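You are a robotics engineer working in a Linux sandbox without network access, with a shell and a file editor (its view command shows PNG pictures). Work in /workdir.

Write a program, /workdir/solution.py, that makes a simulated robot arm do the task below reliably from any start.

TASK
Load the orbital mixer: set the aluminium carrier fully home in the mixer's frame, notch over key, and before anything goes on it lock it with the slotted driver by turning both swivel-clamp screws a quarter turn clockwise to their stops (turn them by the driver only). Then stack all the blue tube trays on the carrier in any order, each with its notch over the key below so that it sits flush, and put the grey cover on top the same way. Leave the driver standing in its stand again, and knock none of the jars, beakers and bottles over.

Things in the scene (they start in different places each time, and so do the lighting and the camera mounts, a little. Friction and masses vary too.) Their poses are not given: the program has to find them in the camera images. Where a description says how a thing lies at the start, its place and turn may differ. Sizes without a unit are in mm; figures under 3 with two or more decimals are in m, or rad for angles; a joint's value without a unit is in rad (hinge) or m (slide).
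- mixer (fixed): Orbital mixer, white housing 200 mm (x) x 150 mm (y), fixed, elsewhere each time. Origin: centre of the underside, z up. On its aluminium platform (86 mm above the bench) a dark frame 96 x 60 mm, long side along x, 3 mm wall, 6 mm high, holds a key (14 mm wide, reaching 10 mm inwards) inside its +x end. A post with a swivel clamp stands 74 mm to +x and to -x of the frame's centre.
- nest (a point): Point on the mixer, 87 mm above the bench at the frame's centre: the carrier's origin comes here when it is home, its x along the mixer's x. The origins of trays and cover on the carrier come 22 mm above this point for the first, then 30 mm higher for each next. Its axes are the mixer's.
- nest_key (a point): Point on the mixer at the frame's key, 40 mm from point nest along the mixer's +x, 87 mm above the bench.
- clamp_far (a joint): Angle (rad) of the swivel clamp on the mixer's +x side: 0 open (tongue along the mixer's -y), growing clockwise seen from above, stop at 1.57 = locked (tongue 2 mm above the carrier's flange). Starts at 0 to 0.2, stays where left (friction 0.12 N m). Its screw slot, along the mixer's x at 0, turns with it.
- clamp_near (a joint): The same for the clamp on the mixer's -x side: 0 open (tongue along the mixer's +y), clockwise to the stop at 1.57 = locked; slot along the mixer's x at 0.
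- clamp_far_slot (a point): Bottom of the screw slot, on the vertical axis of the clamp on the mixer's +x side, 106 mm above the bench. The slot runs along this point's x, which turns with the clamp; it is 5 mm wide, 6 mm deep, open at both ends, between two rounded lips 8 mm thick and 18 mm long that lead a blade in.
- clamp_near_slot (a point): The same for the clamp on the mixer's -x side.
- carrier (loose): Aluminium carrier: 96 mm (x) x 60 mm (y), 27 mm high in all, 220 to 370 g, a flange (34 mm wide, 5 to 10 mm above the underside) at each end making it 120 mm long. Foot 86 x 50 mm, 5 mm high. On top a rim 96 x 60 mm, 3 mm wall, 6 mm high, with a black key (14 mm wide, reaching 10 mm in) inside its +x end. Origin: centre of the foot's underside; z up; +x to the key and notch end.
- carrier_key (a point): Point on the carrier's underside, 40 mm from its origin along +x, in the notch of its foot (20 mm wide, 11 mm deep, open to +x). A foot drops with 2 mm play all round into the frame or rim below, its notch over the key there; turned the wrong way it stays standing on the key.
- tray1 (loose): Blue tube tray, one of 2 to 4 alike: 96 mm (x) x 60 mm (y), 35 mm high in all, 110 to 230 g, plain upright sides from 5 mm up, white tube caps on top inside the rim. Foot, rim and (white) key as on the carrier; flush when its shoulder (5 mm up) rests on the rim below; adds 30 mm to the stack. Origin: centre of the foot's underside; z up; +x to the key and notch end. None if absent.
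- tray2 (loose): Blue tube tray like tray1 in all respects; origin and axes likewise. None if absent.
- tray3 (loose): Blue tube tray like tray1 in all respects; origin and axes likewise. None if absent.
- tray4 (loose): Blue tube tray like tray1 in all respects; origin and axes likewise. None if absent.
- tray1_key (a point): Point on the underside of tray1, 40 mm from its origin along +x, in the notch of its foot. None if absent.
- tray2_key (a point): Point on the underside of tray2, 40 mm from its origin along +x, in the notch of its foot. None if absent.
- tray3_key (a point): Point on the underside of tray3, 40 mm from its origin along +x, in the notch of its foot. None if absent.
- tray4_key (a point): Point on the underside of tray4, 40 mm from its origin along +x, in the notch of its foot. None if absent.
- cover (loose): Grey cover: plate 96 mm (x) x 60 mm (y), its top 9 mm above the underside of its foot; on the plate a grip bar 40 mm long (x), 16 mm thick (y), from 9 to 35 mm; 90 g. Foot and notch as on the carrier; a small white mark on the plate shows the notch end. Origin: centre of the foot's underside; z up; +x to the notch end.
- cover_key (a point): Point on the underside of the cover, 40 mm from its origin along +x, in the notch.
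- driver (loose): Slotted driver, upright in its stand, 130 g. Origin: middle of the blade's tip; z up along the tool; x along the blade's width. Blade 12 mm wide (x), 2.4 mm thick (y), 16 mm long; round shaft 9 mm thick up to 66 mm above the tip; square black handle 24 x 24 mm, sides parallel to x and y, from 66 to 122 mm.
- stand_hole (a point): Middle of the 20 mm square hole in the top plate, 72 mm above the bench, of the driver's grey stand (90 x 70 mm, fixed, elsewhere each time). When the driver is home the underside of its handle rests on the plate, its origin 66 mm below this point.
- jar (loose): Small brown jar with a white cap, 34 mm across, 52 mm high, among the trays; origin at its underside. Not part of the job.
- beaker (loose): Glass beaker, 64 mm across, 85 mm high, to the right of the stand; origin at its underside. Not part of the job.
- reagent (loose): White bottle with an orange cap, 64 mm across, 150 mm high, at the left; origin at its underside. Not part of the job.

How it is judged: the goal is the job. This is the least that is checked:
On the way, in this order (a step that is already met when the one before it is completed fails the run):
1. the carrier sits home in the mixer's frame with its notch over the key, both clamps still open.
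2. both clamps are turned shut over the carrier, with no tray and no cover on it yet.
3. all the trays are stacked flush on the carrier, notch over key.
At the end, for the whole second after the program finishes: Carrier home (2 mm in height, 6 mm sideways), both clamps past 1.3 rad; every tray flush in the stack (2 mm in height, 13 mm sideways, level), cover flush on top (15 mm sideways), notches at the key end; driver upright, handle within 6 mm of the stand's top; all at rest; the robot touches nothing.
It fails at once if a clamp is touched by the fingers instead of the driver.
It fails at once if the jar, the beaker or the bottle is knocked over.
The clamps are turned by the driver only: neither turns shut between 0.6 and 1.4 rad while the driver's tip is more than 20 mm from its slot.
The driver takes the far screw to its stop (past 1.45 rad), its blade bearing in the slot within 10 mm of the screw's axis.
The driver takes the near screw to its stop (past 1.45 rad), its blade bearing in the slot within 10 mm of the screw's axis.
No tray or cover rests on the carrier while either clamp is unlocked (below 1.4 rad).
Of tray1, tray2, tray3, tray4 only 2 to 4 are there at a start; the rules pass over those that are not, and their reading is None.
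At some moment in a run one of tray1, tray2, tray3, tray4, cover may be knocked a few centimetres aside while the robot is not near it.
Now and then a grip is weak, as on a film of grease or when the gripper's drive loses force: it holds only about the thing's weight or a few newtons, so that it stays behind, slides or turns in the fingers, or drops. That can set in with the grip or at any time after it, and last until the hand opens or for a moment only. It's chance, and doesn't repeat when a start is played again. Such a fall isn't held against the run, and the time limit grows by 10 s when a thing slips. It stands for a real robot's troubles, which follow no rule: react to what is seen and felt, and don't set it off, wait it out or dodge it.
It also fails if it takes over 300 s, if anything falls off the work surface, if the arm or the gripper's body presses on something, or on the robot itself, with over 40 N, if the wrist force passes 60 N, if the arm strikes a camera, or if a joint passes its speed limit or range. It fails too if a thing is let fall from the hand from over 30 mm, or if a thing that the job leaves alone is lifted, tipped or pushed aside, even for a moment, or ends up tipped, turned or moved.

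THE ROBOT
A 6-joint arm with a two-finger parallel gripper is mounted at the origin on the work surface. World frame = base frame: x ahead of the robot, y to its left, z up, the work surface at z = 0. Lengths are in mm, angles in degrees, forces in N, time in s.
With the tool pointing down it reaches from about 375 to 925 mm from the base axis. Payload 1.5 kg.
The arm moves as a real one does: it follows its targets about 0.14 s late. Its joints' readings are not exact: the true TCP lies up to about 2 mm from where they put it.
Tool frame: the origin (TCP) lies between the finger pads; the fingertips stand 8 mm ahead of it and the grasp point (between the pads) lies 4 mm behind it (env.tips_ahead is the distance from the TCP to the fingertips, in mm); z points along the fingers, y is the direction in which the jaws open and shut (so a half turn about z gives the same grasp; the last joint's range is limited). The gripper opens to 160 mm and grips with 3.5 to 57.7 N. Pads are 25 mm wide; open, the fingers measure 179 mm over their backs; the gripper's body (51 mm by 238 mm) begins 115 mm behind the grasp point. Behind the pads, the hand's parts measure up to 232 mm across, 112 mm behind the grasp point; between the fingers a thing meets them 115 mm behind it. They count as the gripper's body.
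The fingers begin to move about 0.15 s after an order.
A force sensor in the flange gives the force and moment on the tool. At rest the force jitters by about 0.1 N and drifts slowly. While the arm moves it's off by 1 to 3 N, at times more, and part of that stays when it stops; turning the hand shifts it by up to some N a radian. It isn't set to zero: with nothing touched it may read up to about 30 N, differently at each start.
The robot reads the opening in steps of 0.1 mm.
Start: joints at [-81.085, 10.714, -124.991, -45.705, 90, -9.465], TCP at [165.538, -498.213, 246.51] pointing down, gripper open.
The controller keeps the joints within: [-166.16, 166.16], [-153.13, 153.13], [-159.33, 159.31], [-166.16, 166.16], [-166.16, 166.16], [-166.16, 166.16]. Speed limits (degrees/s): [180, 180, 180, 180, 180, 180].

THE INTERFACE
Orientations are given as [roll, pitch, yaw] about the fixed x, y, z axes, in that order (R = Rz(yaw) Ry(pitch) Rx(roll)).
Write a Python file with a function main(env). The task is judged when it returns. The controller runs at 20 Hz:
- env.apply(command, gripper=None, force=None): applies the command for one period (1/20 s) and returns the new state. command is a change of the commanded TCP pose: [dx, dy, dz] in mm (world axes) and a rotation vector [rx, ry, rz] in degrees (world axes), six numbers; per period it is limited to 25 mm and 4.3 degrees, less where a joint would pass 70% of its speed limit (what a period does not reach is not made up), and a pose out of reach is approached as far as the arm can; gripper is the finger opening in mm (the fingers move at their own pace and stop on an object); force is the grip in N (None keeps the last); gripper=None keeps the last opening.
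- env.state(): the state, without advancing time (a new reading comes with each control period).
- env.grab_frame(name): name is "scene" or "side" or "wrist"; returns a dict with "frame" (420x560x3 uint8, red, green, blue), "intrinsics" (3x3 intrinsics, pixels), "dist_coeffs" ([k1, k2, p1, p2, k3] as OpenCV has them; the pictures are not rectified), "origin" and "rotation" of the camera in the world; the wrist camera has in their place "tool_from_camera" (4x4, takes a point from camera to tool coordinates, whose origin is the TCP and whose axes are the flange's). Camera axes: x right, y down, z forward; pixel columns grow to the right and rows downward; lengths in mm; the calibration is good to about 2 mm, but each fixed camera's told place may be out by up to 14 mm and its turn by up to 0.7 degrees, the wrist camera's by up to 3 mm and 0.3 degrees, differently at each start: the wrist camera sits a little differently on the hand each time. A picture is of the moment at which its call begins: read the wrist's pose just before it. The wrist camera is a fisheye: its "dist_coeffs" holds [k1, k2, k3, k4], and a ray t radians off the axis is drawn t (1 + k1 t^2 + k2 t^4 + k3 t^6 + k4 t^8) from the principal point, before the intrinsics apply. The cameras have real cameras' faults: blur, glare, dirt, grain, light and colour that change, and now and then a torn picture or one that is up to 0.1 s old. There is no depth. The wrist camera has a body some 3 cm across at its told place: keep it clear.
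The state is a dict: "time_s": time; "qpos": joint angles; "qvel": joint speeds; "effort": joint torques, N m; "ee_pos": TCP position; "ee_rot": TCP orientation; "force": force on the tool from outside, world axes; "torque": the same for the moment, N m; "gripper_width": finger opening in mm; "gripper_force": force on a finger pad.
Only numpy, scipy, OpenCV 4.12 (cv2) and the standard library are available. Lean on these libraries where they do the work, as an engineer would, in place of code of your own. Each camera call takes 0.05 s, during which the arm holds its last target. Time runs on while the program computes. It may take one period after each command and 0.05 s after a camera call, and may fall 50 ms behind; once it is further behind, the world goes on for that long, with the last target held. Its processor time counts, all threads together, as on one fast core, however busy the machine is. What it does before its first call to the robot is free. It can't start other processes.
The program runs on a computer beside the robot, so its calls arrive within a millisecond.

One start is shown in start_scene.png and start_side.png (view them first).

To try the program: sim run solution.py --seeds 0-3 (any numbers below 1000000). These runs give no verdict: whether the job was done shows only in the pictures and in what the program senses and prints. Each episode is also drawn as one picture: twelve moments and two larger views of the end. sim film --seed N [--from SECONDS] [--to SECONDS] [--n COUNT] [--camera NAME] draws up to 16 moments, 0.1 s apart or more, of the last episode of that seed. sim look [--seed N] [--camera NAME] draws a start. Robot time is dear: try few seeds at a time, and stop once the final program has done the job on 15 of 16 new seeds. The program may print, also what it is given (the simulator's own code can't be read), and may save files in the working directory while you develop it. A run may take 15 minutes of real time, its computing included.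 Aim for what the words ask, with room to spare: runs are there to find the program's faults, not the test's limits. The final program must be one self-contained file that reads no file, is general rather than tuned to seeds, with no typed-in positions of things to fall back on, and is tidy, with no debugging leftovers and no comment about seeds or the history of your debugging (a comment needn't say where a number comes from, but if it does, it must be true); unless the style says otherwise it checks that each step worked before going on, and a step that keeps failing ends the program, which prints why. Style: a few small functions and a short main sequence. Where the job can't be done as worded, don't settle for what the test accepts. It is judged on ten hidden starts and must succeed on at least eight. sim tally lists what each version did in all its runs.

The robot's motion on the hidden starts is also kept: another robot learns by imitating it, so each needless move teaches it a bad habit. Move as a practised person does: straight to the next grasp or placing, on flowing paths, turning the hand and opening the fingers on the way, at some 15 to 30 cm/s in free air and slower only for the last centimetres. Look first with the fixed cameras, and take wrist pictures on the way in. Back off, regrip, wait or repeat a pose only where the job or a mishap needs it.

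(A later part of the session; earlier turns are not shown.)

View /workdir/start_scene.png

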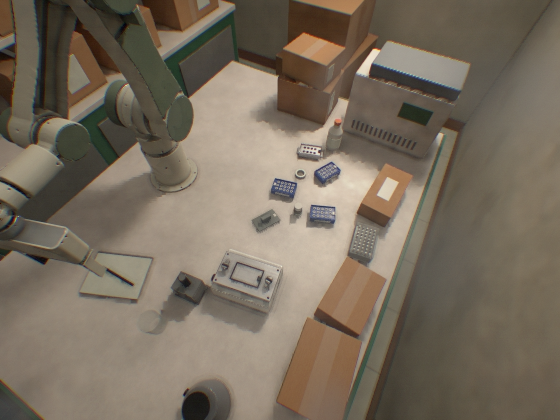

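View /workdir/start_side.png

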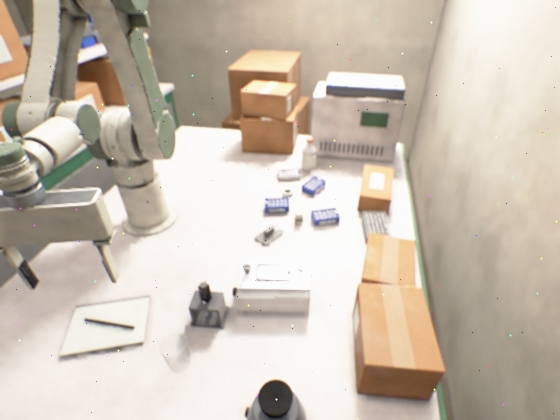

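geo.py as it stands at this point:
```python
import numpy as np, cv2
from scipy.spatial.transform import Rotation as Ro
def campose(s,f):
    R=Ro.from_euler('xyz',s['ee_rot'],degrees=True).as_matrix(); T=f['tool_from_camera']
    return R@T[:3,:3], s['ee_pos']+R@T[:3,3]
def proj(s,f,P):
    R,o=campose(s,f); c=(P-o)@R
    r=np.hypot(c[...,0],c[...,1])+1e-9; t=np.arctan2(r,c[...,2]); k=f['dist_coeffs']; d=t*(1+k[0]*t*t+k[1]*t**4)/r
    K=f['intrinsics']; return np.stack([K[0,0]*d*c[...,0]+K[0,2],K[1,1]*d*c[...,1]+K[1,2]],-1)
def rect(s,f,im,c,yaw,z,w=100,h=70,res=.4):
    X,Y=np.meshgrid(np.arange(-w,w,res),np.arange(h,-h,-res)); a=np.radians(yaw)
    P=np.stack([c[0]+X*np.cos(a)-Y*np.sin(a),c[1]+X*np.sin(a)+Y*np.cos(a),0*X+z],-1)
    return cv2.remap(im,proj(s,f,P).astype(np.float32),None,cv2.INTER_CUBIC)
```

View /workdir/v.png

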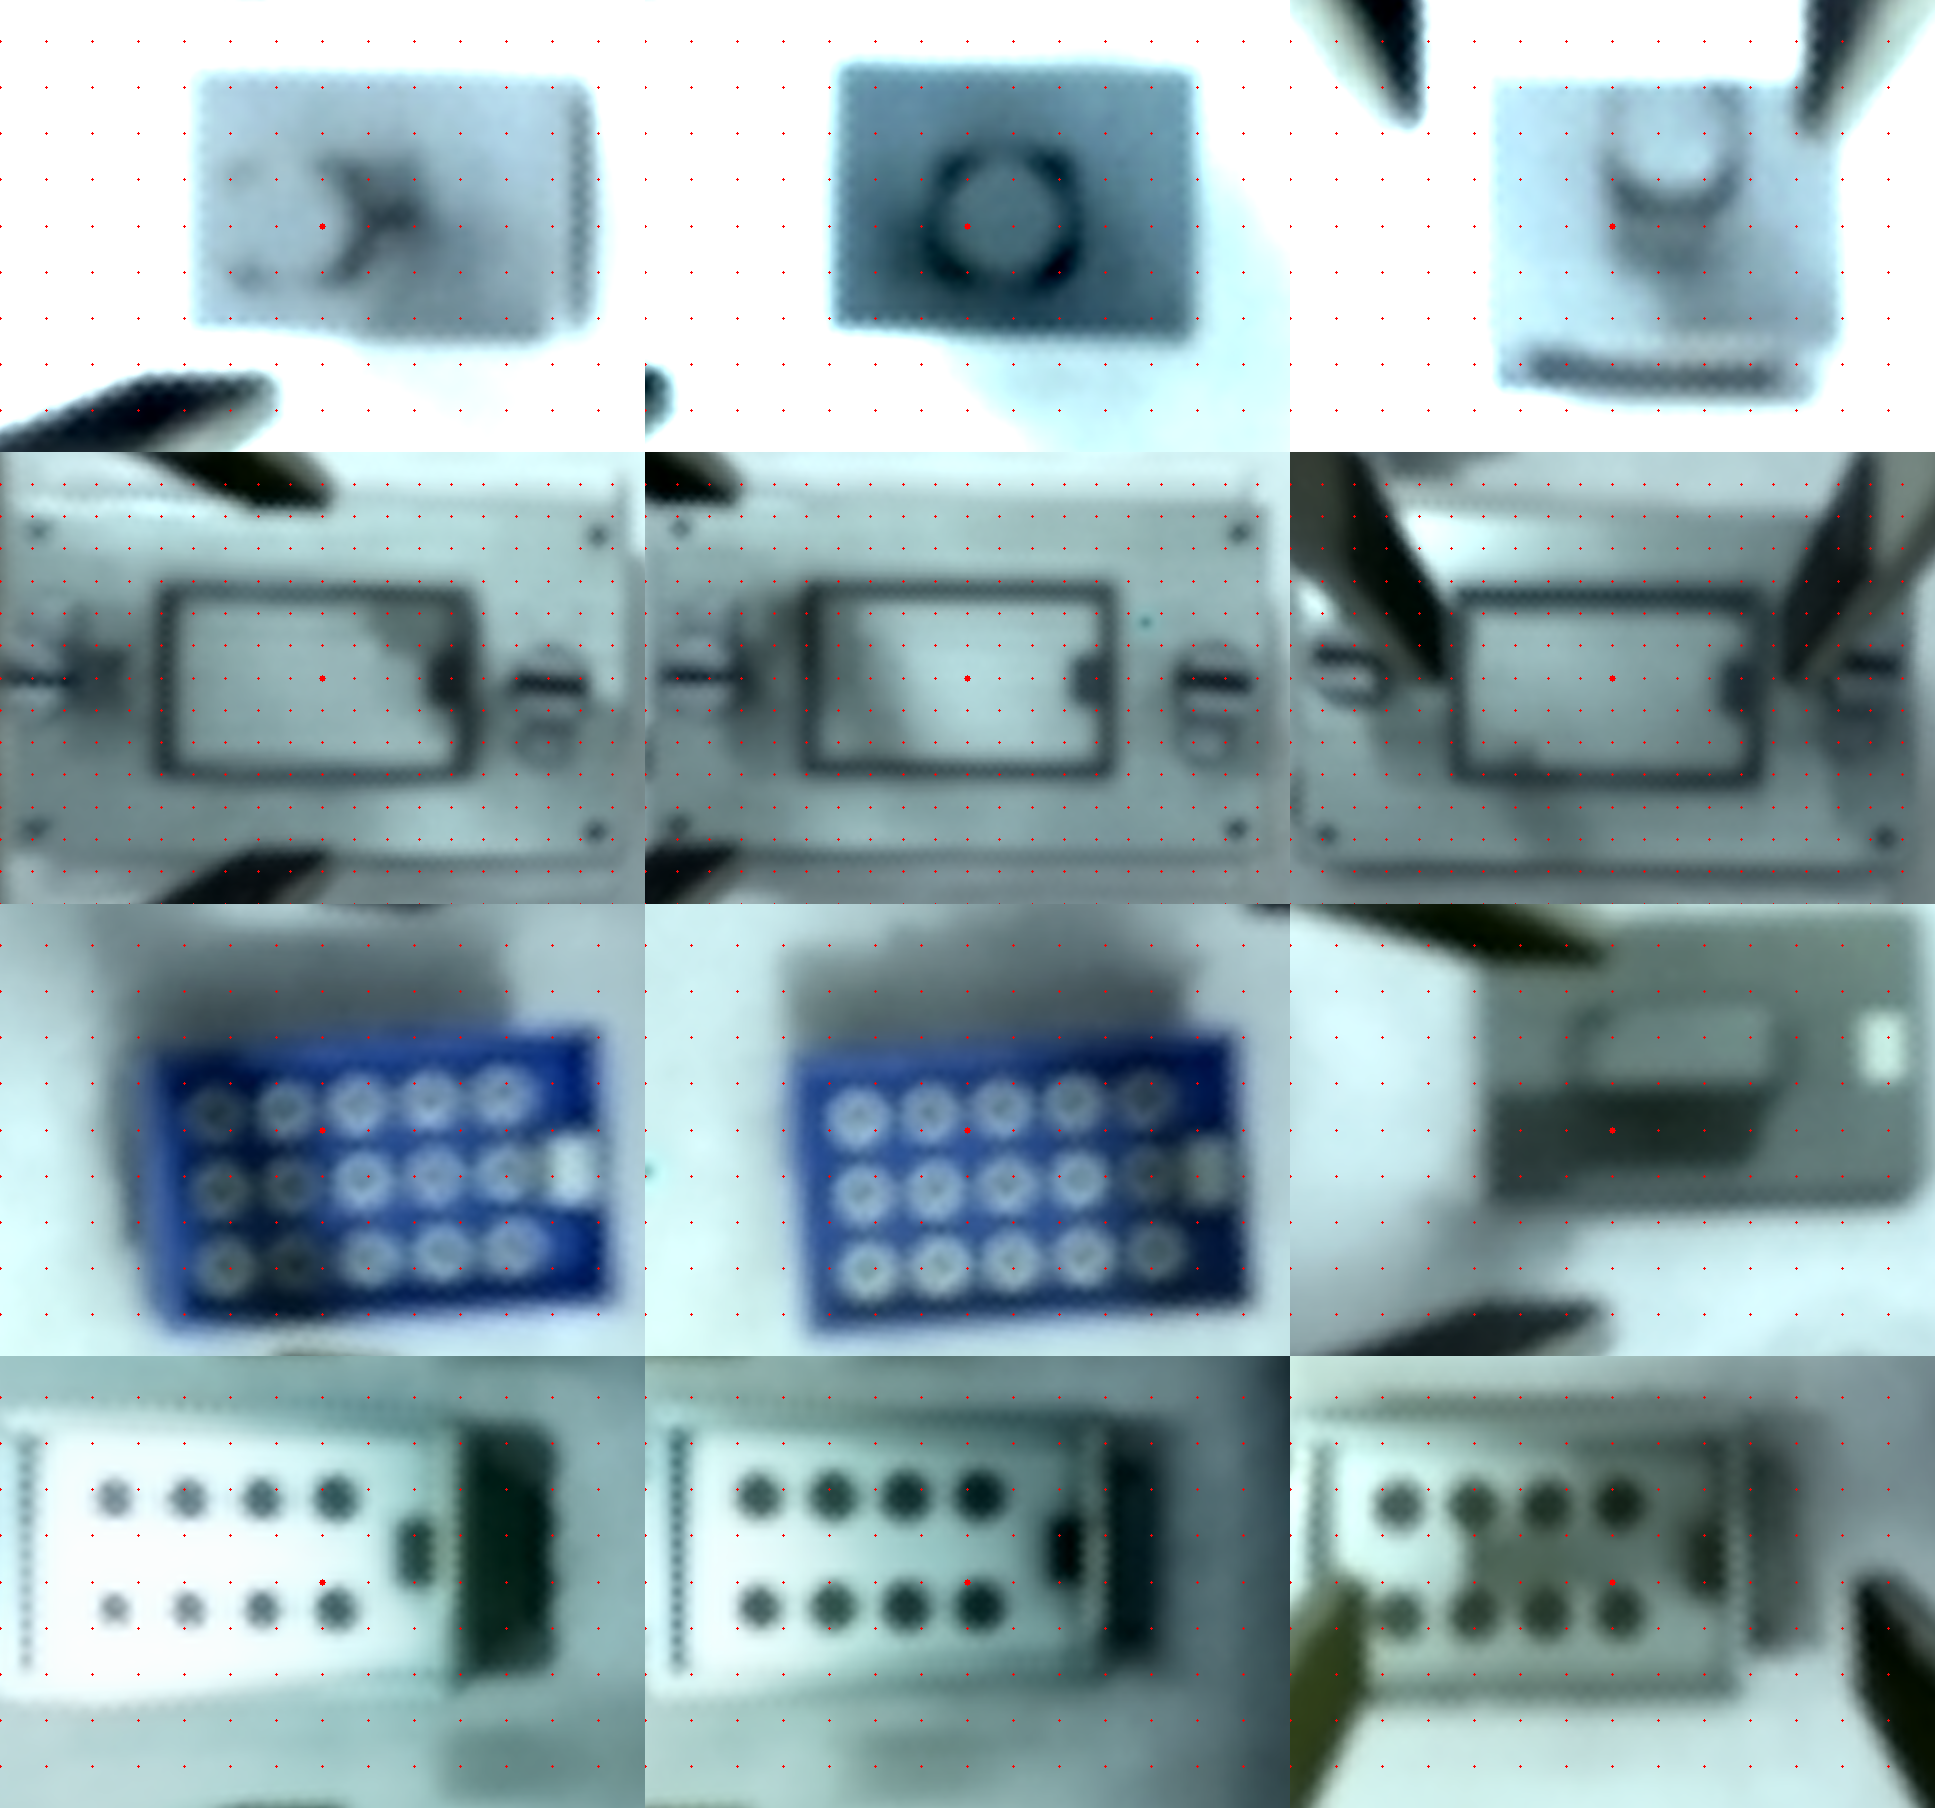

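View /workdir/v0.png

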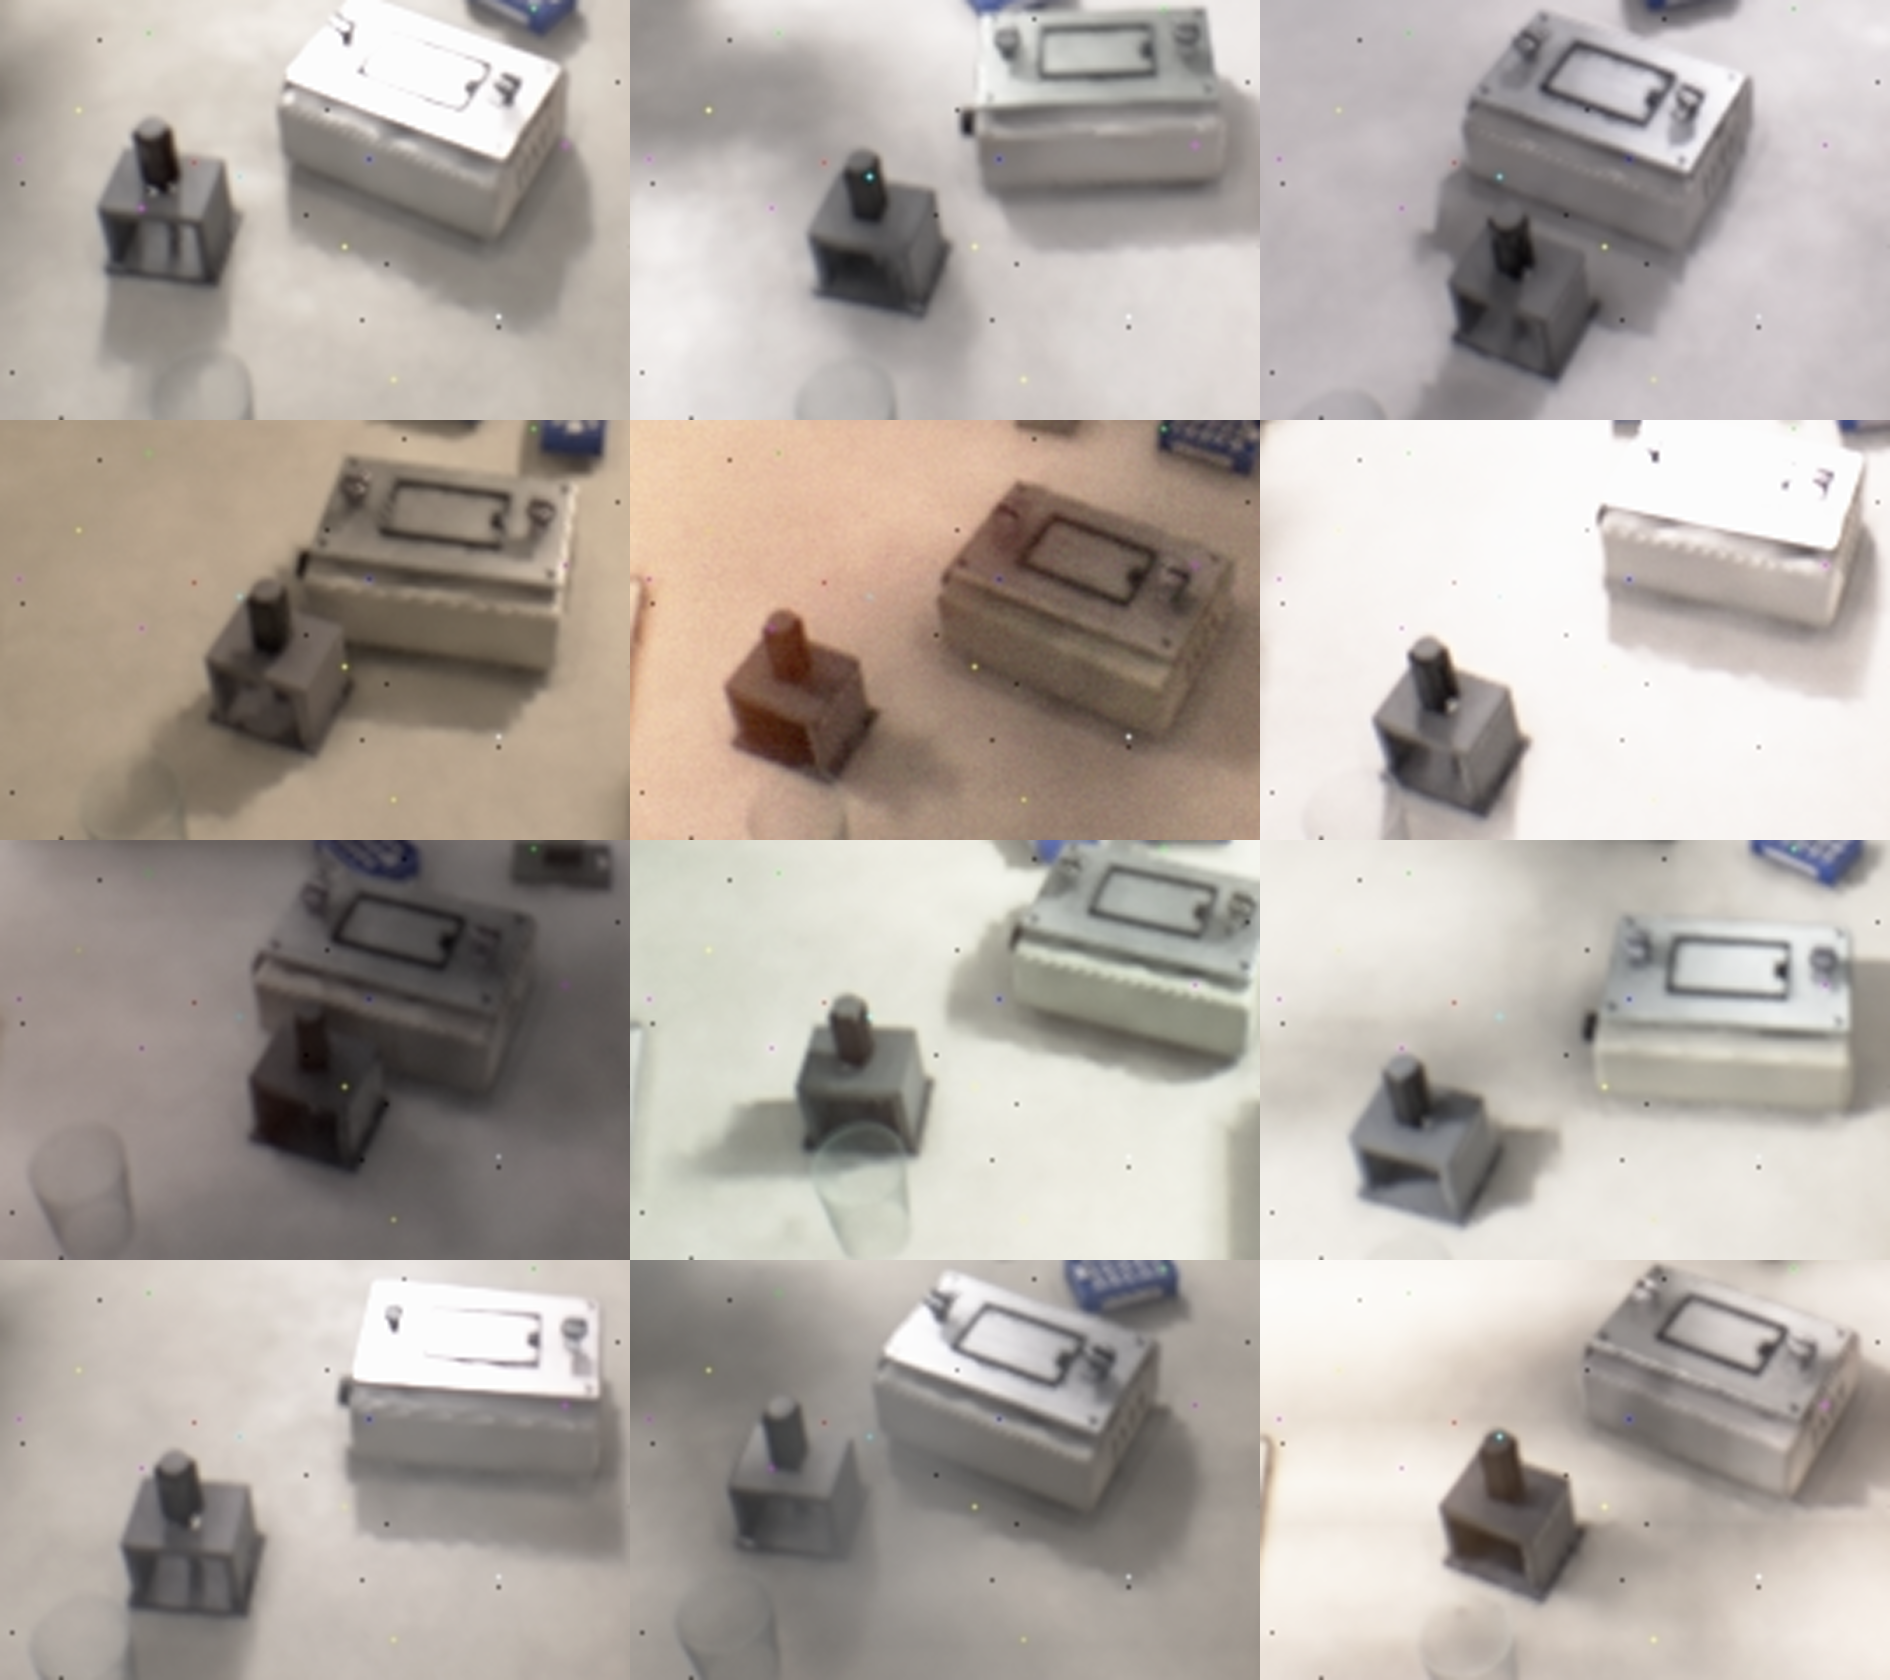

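```bash
cd /workdir; python3 - <<'E'
import pickle,cv2,numpy as np
from geo import *
def padview(s,f,im,side):
    R=Ro.from_euler('xyz',s['ee_rot'],degrees=True).as_matrix()
    X,Z=np.meshgrid(np.arange(-30,30,.25),np.arange(25,-75,-.25))
    P=np.stack([X,0*X+side*s['gripper_width']/2,Z],-1)@R.T+s['ee_pos']
    o=cv2.remap(im,proj(s,f,P).astype(np.float32),None,cv2.INTER_CUBIC)
    o=np.clip(255*(o/255.)**.6,0,255).astype(np.uint8)
    for x in (-12.5,0,12.5):
        for z in range(8,-70,-12): cv2.circle(o,(int((x+30)*4),int((25-z)*4)),1,(0,0,255),-1)
    return o
ims=[];full=[]
for k in range(12):
    d=pickle.load(open('d/s%d.pkl'%k,'rb')); f=d['wrist'][0]
    ims+= [padview(d['s'],f,f['frame'][...,::-1].copy(),sd) for sd in(-1,1)]
    full.append(cv2.resize(f['frame'][200:275,190:380,::-1],None,fx=3.4,fy=3.4,interpolation=cv2.INTER_CUBIC))
    if k<4: print(f['tool_from_camera'].round(3))
cv2.imwrite('v.png',np.vstack([np.hstack(ims[i:i+8]) for i in range(0,24,8)]))
cv2.imwrite('v0.png',np.vstack([np.hstack(full[i:i+3]) for i in range(0,12,3)]))
E
```

View /workdir/v.png

View /workdir/v0.png

```text
[[ 0.00000e+00 -9.74000e-01 -2.28000e-01  7.31160e+01]
 [ 1.00000e+00  0.00000e+00  1.00000e-03 -2.96000e+00]
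 [-1.00000e-03 -2.28000e-01  9.74000e-01 -1.90852e+02]
 [ 0.00000e+00  0.00000e+00  0.00000e+00  1.00000e+00]]
[[ 0.00000e+00 -9.74000e-01 -2.28000e-01  7.31160e+01]
 [ 1.00000e+00  0.00000e+00  1.00000e-03 -2.96000e+00]
 [-1.00000e-03 -2.28000e-01  9.74000e-01 -1.90849e+02]
 [ 0.00000e+00  0.00000e+00  0.00000e+00  1.00000e+00]]
[[ 0.00000e+00 -9.74000e-01 -2.28000e-01  7.31200e+01]
 [ 1.00000e+00  0.00000e+00  1.00000e-03 -2.96400e+00]
 [-1.00000e-03 -2.28000e-01  9.74000e-01 -1.90844e+02]
 [ 0.00000e+00  0.00000e+00  0.00000e+00  1.00000e+00]]
[[ 0.0000e+00 -9.7400e-01 -2.2800e-01  7.3117e+01]
 [ 1.0000e+00  0.0000e+00  1.0000e-03 -2.9620e+00]
 [-1.0000e-03 -2.2800e-01  9.7400e-01 -1.9085e+02]
 [ 0.0000e+00  0.0000e+00  0.0000e+00  1.0000e+00]]
```

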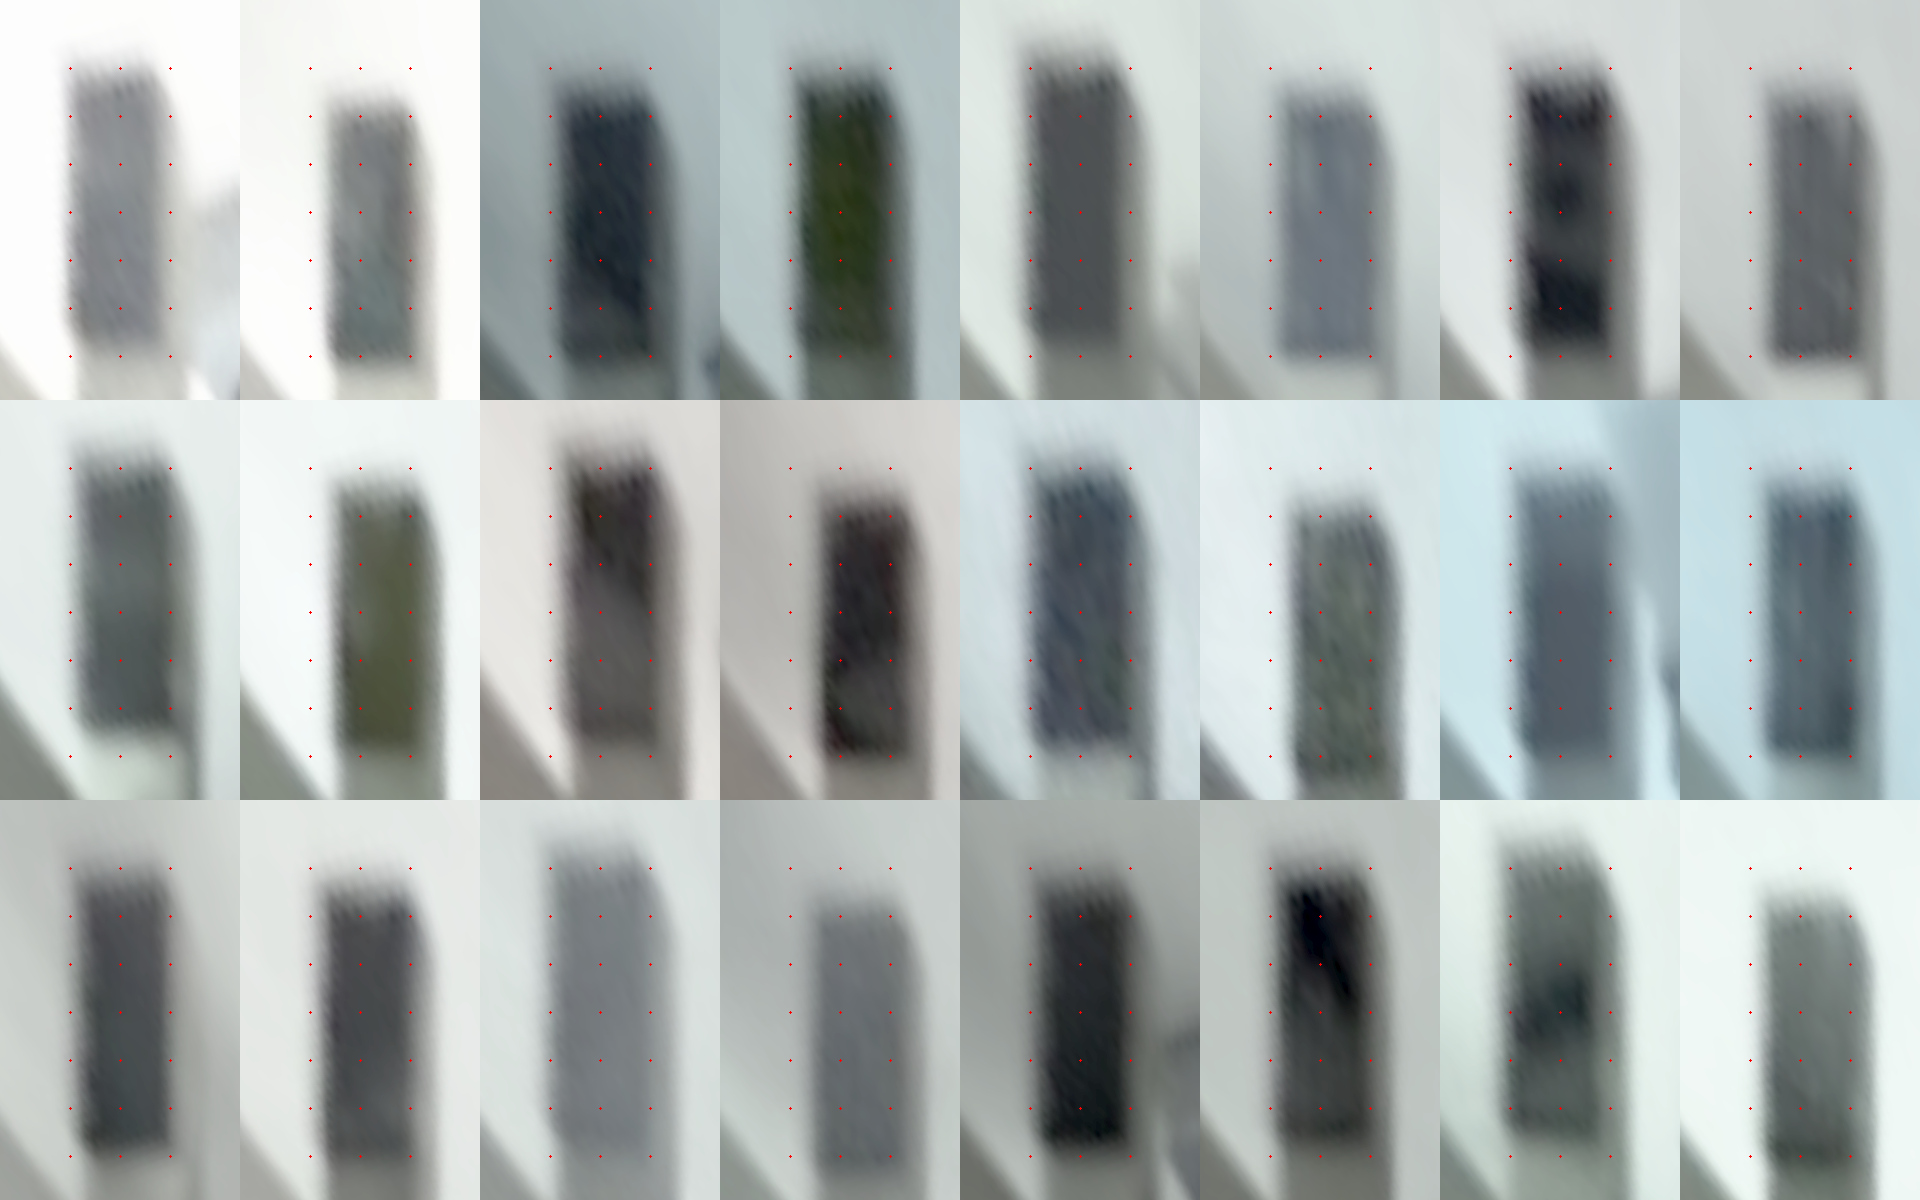

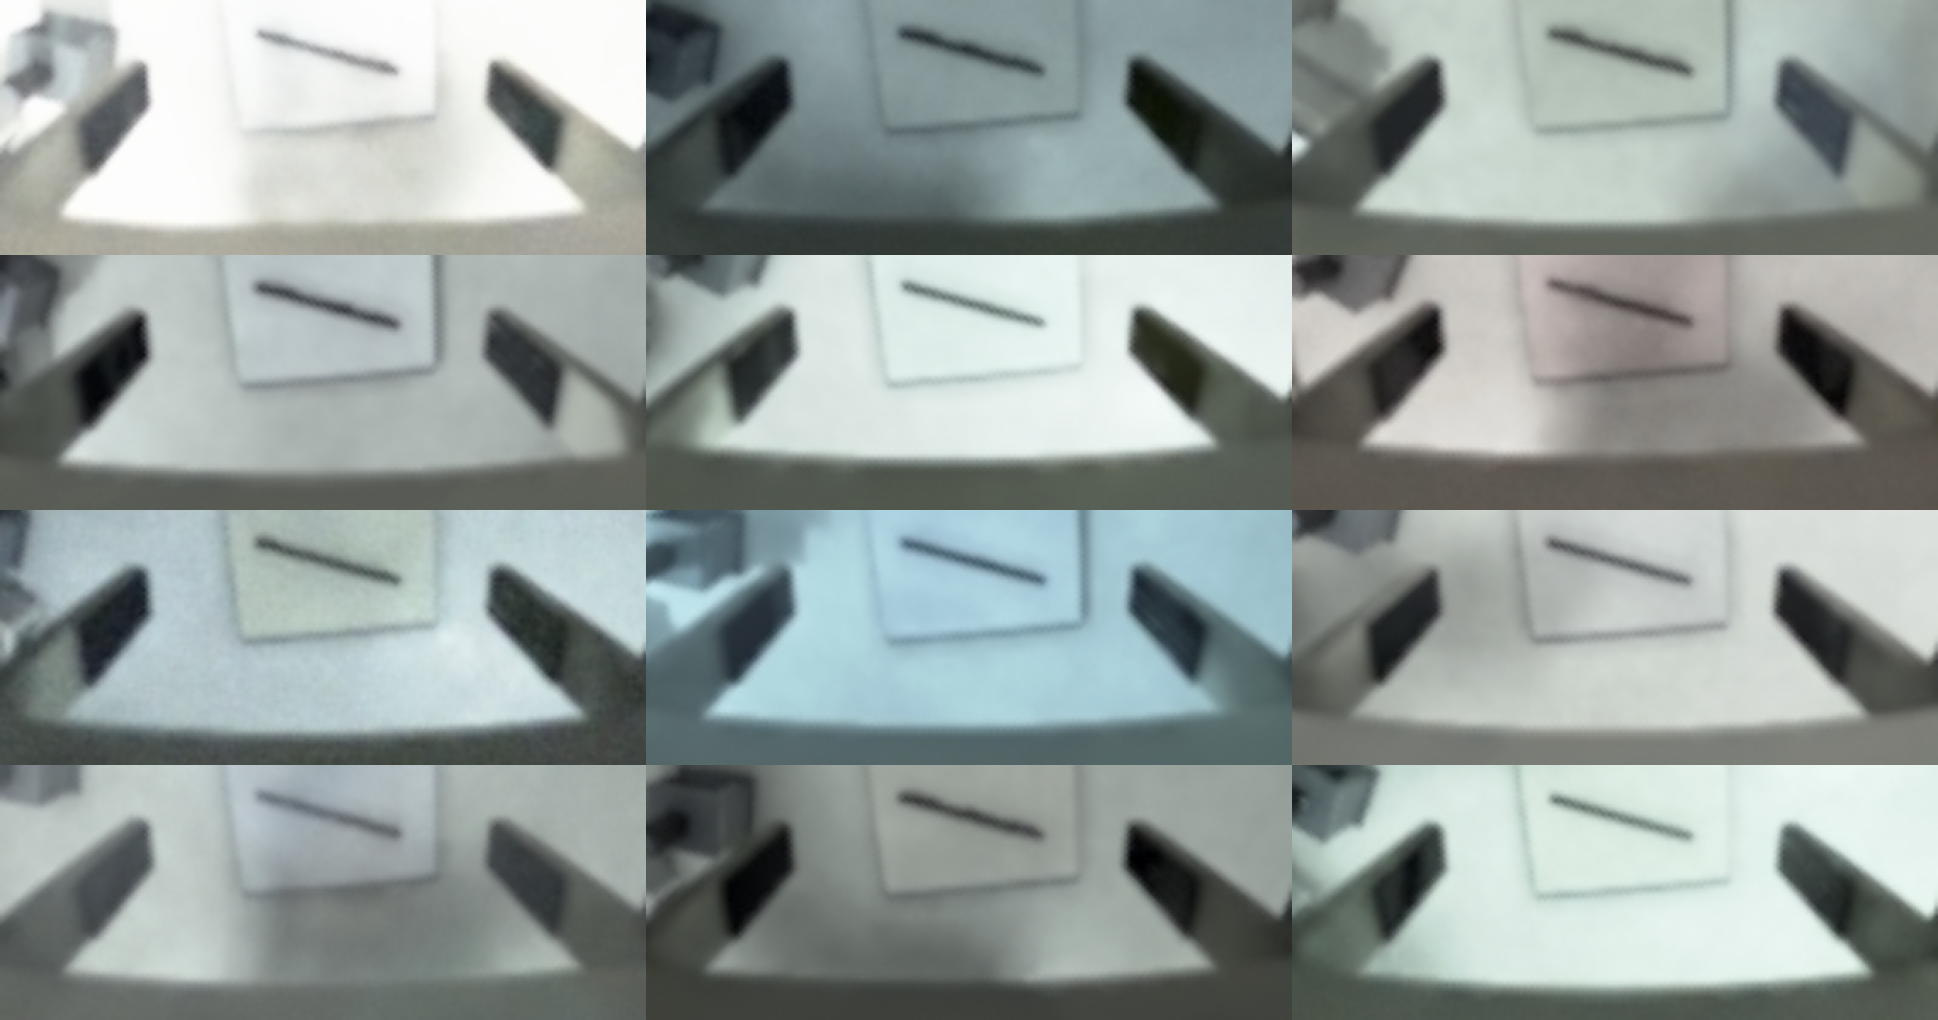

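```bash
cd /workdir; cat > blobs.py <<'E'
import pickle,cv2,numpy as np
from geo import *
from scipy.optimize import least_squares
from scipy.ndimage import gaussian_filter, maximum_filter
np.set_printoptions(precision=2,suppress=True,linewidth=160)
log,shots=pickle.load(open('d/tour1.pkl','rb'))
def world(p,pose):
    a=np.radians(pose[2]); return np.stack([pose[0]+p[:,0]*np.cos(a)-p[:,1]*np.sin(a),pose[1]+p[:,0]*np.sin(a)+p[:,1]*np.cos(a),p[:,2]],-1)
def blobs(i,P,sign,sig,w=5):
    n,s,f=shots[i]; im=np.log(10+np.mean([g['frame'] for g in f],0)[...,:2].mean(-1)).astype(np.float32); out=[]
    for p in P:
        o=rect(s,f[0],im,p,0,p[2],24,24,.25)*sign
        d=gaussian_filter(o,sig*4)-gaussian_filter(o,sig*6)
        k=int(w*4); c=d[96-k:96+k,96-k:96+k]; r,q=np.unravel_index(c.argmax(),c.shape)
        ok=0<r<2*k-1 and 0<q<2*k-1
        out.append(proj(s,f[0],p+[(q-k)/4,-(r-k)/4,0]) if ok else [np.nan]*2)
    return np.array(out)
def tray(m): return np.array([[m[0]*i,m[1]*j,m[2]] for i in range(-2,3) for j in(-1,0,1)])
def car(m): return np.array([[m[3]*(i-1.5),m[4]*j,m[5]] for i in range(4) for j in(-1,1)])
def mix(m): return np.array([[m[6]*i,m[7]*j,m[8]] for i in (-1,1) for j in(-1,1)])
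m0=np.array([15.6,16.6,31,16,12,21.5,87,46.5,87.])
a=np.radians(220); t0=[468+8*np.cos(a)+11*np.sin(a),-25+8*np.sin(a)-11*np.cos(a),222]
a=np.radians(-30); c0=[435-21*np.cos(a)-6*np.sin(a),360-21*np.sin(a)+6*np.cos(a),-30]
poses=[t0,c0,[570,-179,13.7]]
obs=[]
for k,fn,ids,sg,sig in[(0,tray,[9,10,11,12],1,4),(1,car,[16,17,18,19],-1,3),(2,mix,[4,5,6,7,8],-1,2)]:
    for i in ids: obs.append((k,fn,i,blobs(i,world(fn(m0),poses[k]),sg,sig)))
def res(x,flat=True):
    T=np.eye(4); T[:3,:3]=Ro.from_rotvec(x[3:6],degrees=True).as_matrix(); T[:3,3]=x[:3]
    r=[]
    for k,fn,i,uv in obs:
        n,s,f=shots[i]; g=dict(f[0]); M=g['tool_from_camera'].copy(); M[:3,:3]=T[:3,:3]@M[:3,:3]; M[:3,3]+=x[:3]; g['tool_from_camera']=M
        r.append(np.nan_to_num(proj(s,g,world(fn(x[15:]),x[6+3*k:9+3*k]))-uv))
    if not flat: return r
    return np.r_[np.concatenate(r).ravel(),x[:3]/20,x[3:6]/2,(x[[17,20,23]]-[31,21.3,86.5])/10]
x=least_squares(res,np.r_[np.zeros(6),np.ravel(poses),m0],loss='cauchy',f_scale=.3).x
print(x[:6],x[6:15],x[15:])
for o,r in zip(obs,res(x,False)): print(o[2],np.median(r,0),np.median(abs(r-np.median(r,0)),0),np.isnan(o[3]).sum()//2)
M=shots[0][2][0]['tool_from_camera'].copy(); M[:3,:3]=Ro.from_rotvec(x[3:6],degrees=True).as_matrix()@M[:3,:3]; M[:3,3]+=x[:3]
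def R(i,c,yaw,z,w=70,h=49):
    n,s,f=shots[i]; im=np.mean([g['frame'] for g in f],0).astype(np.float32)[...,::-1]
    o=rect(s,dict(f[0],tool_from_camera=M),im,c,yaw,z,w,h,w/320); lo,hi=np.percentile(o,[.2,99.5]); o=np.clip((o-lo)/(hi-lo)*255,0,255).astype(np.uint8)
    o=cv2.resize(o,(640,448))
    for X in range(-w//10*10,w,10):
        for y in range(-h//10*10,h,10): cv2.circle(o,(round((X+w)/2/w*640),round((h-y)/2/h*448)),1 if X or y else 3,(0,0,255),-1)
    return o
a=np.radians(90)
ims=[R(11,x[6:8],x[8],35),R(12,x[6:8],x[8],35),R(10,x[6:8],x[8],35),R(18,x[9:11],x[11],27),R(19,x[9:11],x[11],27),R(17,x[9:11],x[11],27),R(6,x[12:14],x[14],89,100,70),R(6,x[12:14],x[14],108,100,70),R(4,x[12:14],x[14],108,100,70),R(13,(570,210),90,9),R(14,(570,210),90,9),R(15,(570,210),90,9)]
cv2.imwrite('v.png',np.vstack([np.hstack(ims[i:i+3]) for i in range(0,12,3)]))
E
python3 blobs.py
```

View /workdir/v.png

```text
[-0.36  1.39  0.04 -0.12  0.12  0.61] [ 454.6   -22.65  223.35  419.16  375.1   -30.42  569.89 -180.7    12.9 ] [15.67 16.44 30.97 16.03 11.93 21.43 88.03 46.65 86.52]
9 [ 0.05 -0.02] [0.1  0.08] 1
10 [-0.01  0.03] [0.08 0.2 ] 1
11 [ 0. -0.] [0.08 0.04] 1
12 [ 0.02 -0.07] [0.08 0.09] 0
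16 [-0.05  0.05] [0.02 0.04] 0
17 [0.03 0.01] [0.04 0.04] 0
18 [ 0.03 -0.03] [0.04 0.05] 0
19 [ 0.03 -0.06] [0.09 0.11] 0
4 [-0.   -0.09] [0.02 0.08] 0
5 [-0.06  0.01] [0.05 0.03] 0
6 [0.02 0.15] [0.12 0.04] 0
7 [0.   0.05] [0.   0.05] 2
8 [-0.03  0.  ] [0.03 0.06] 2
```

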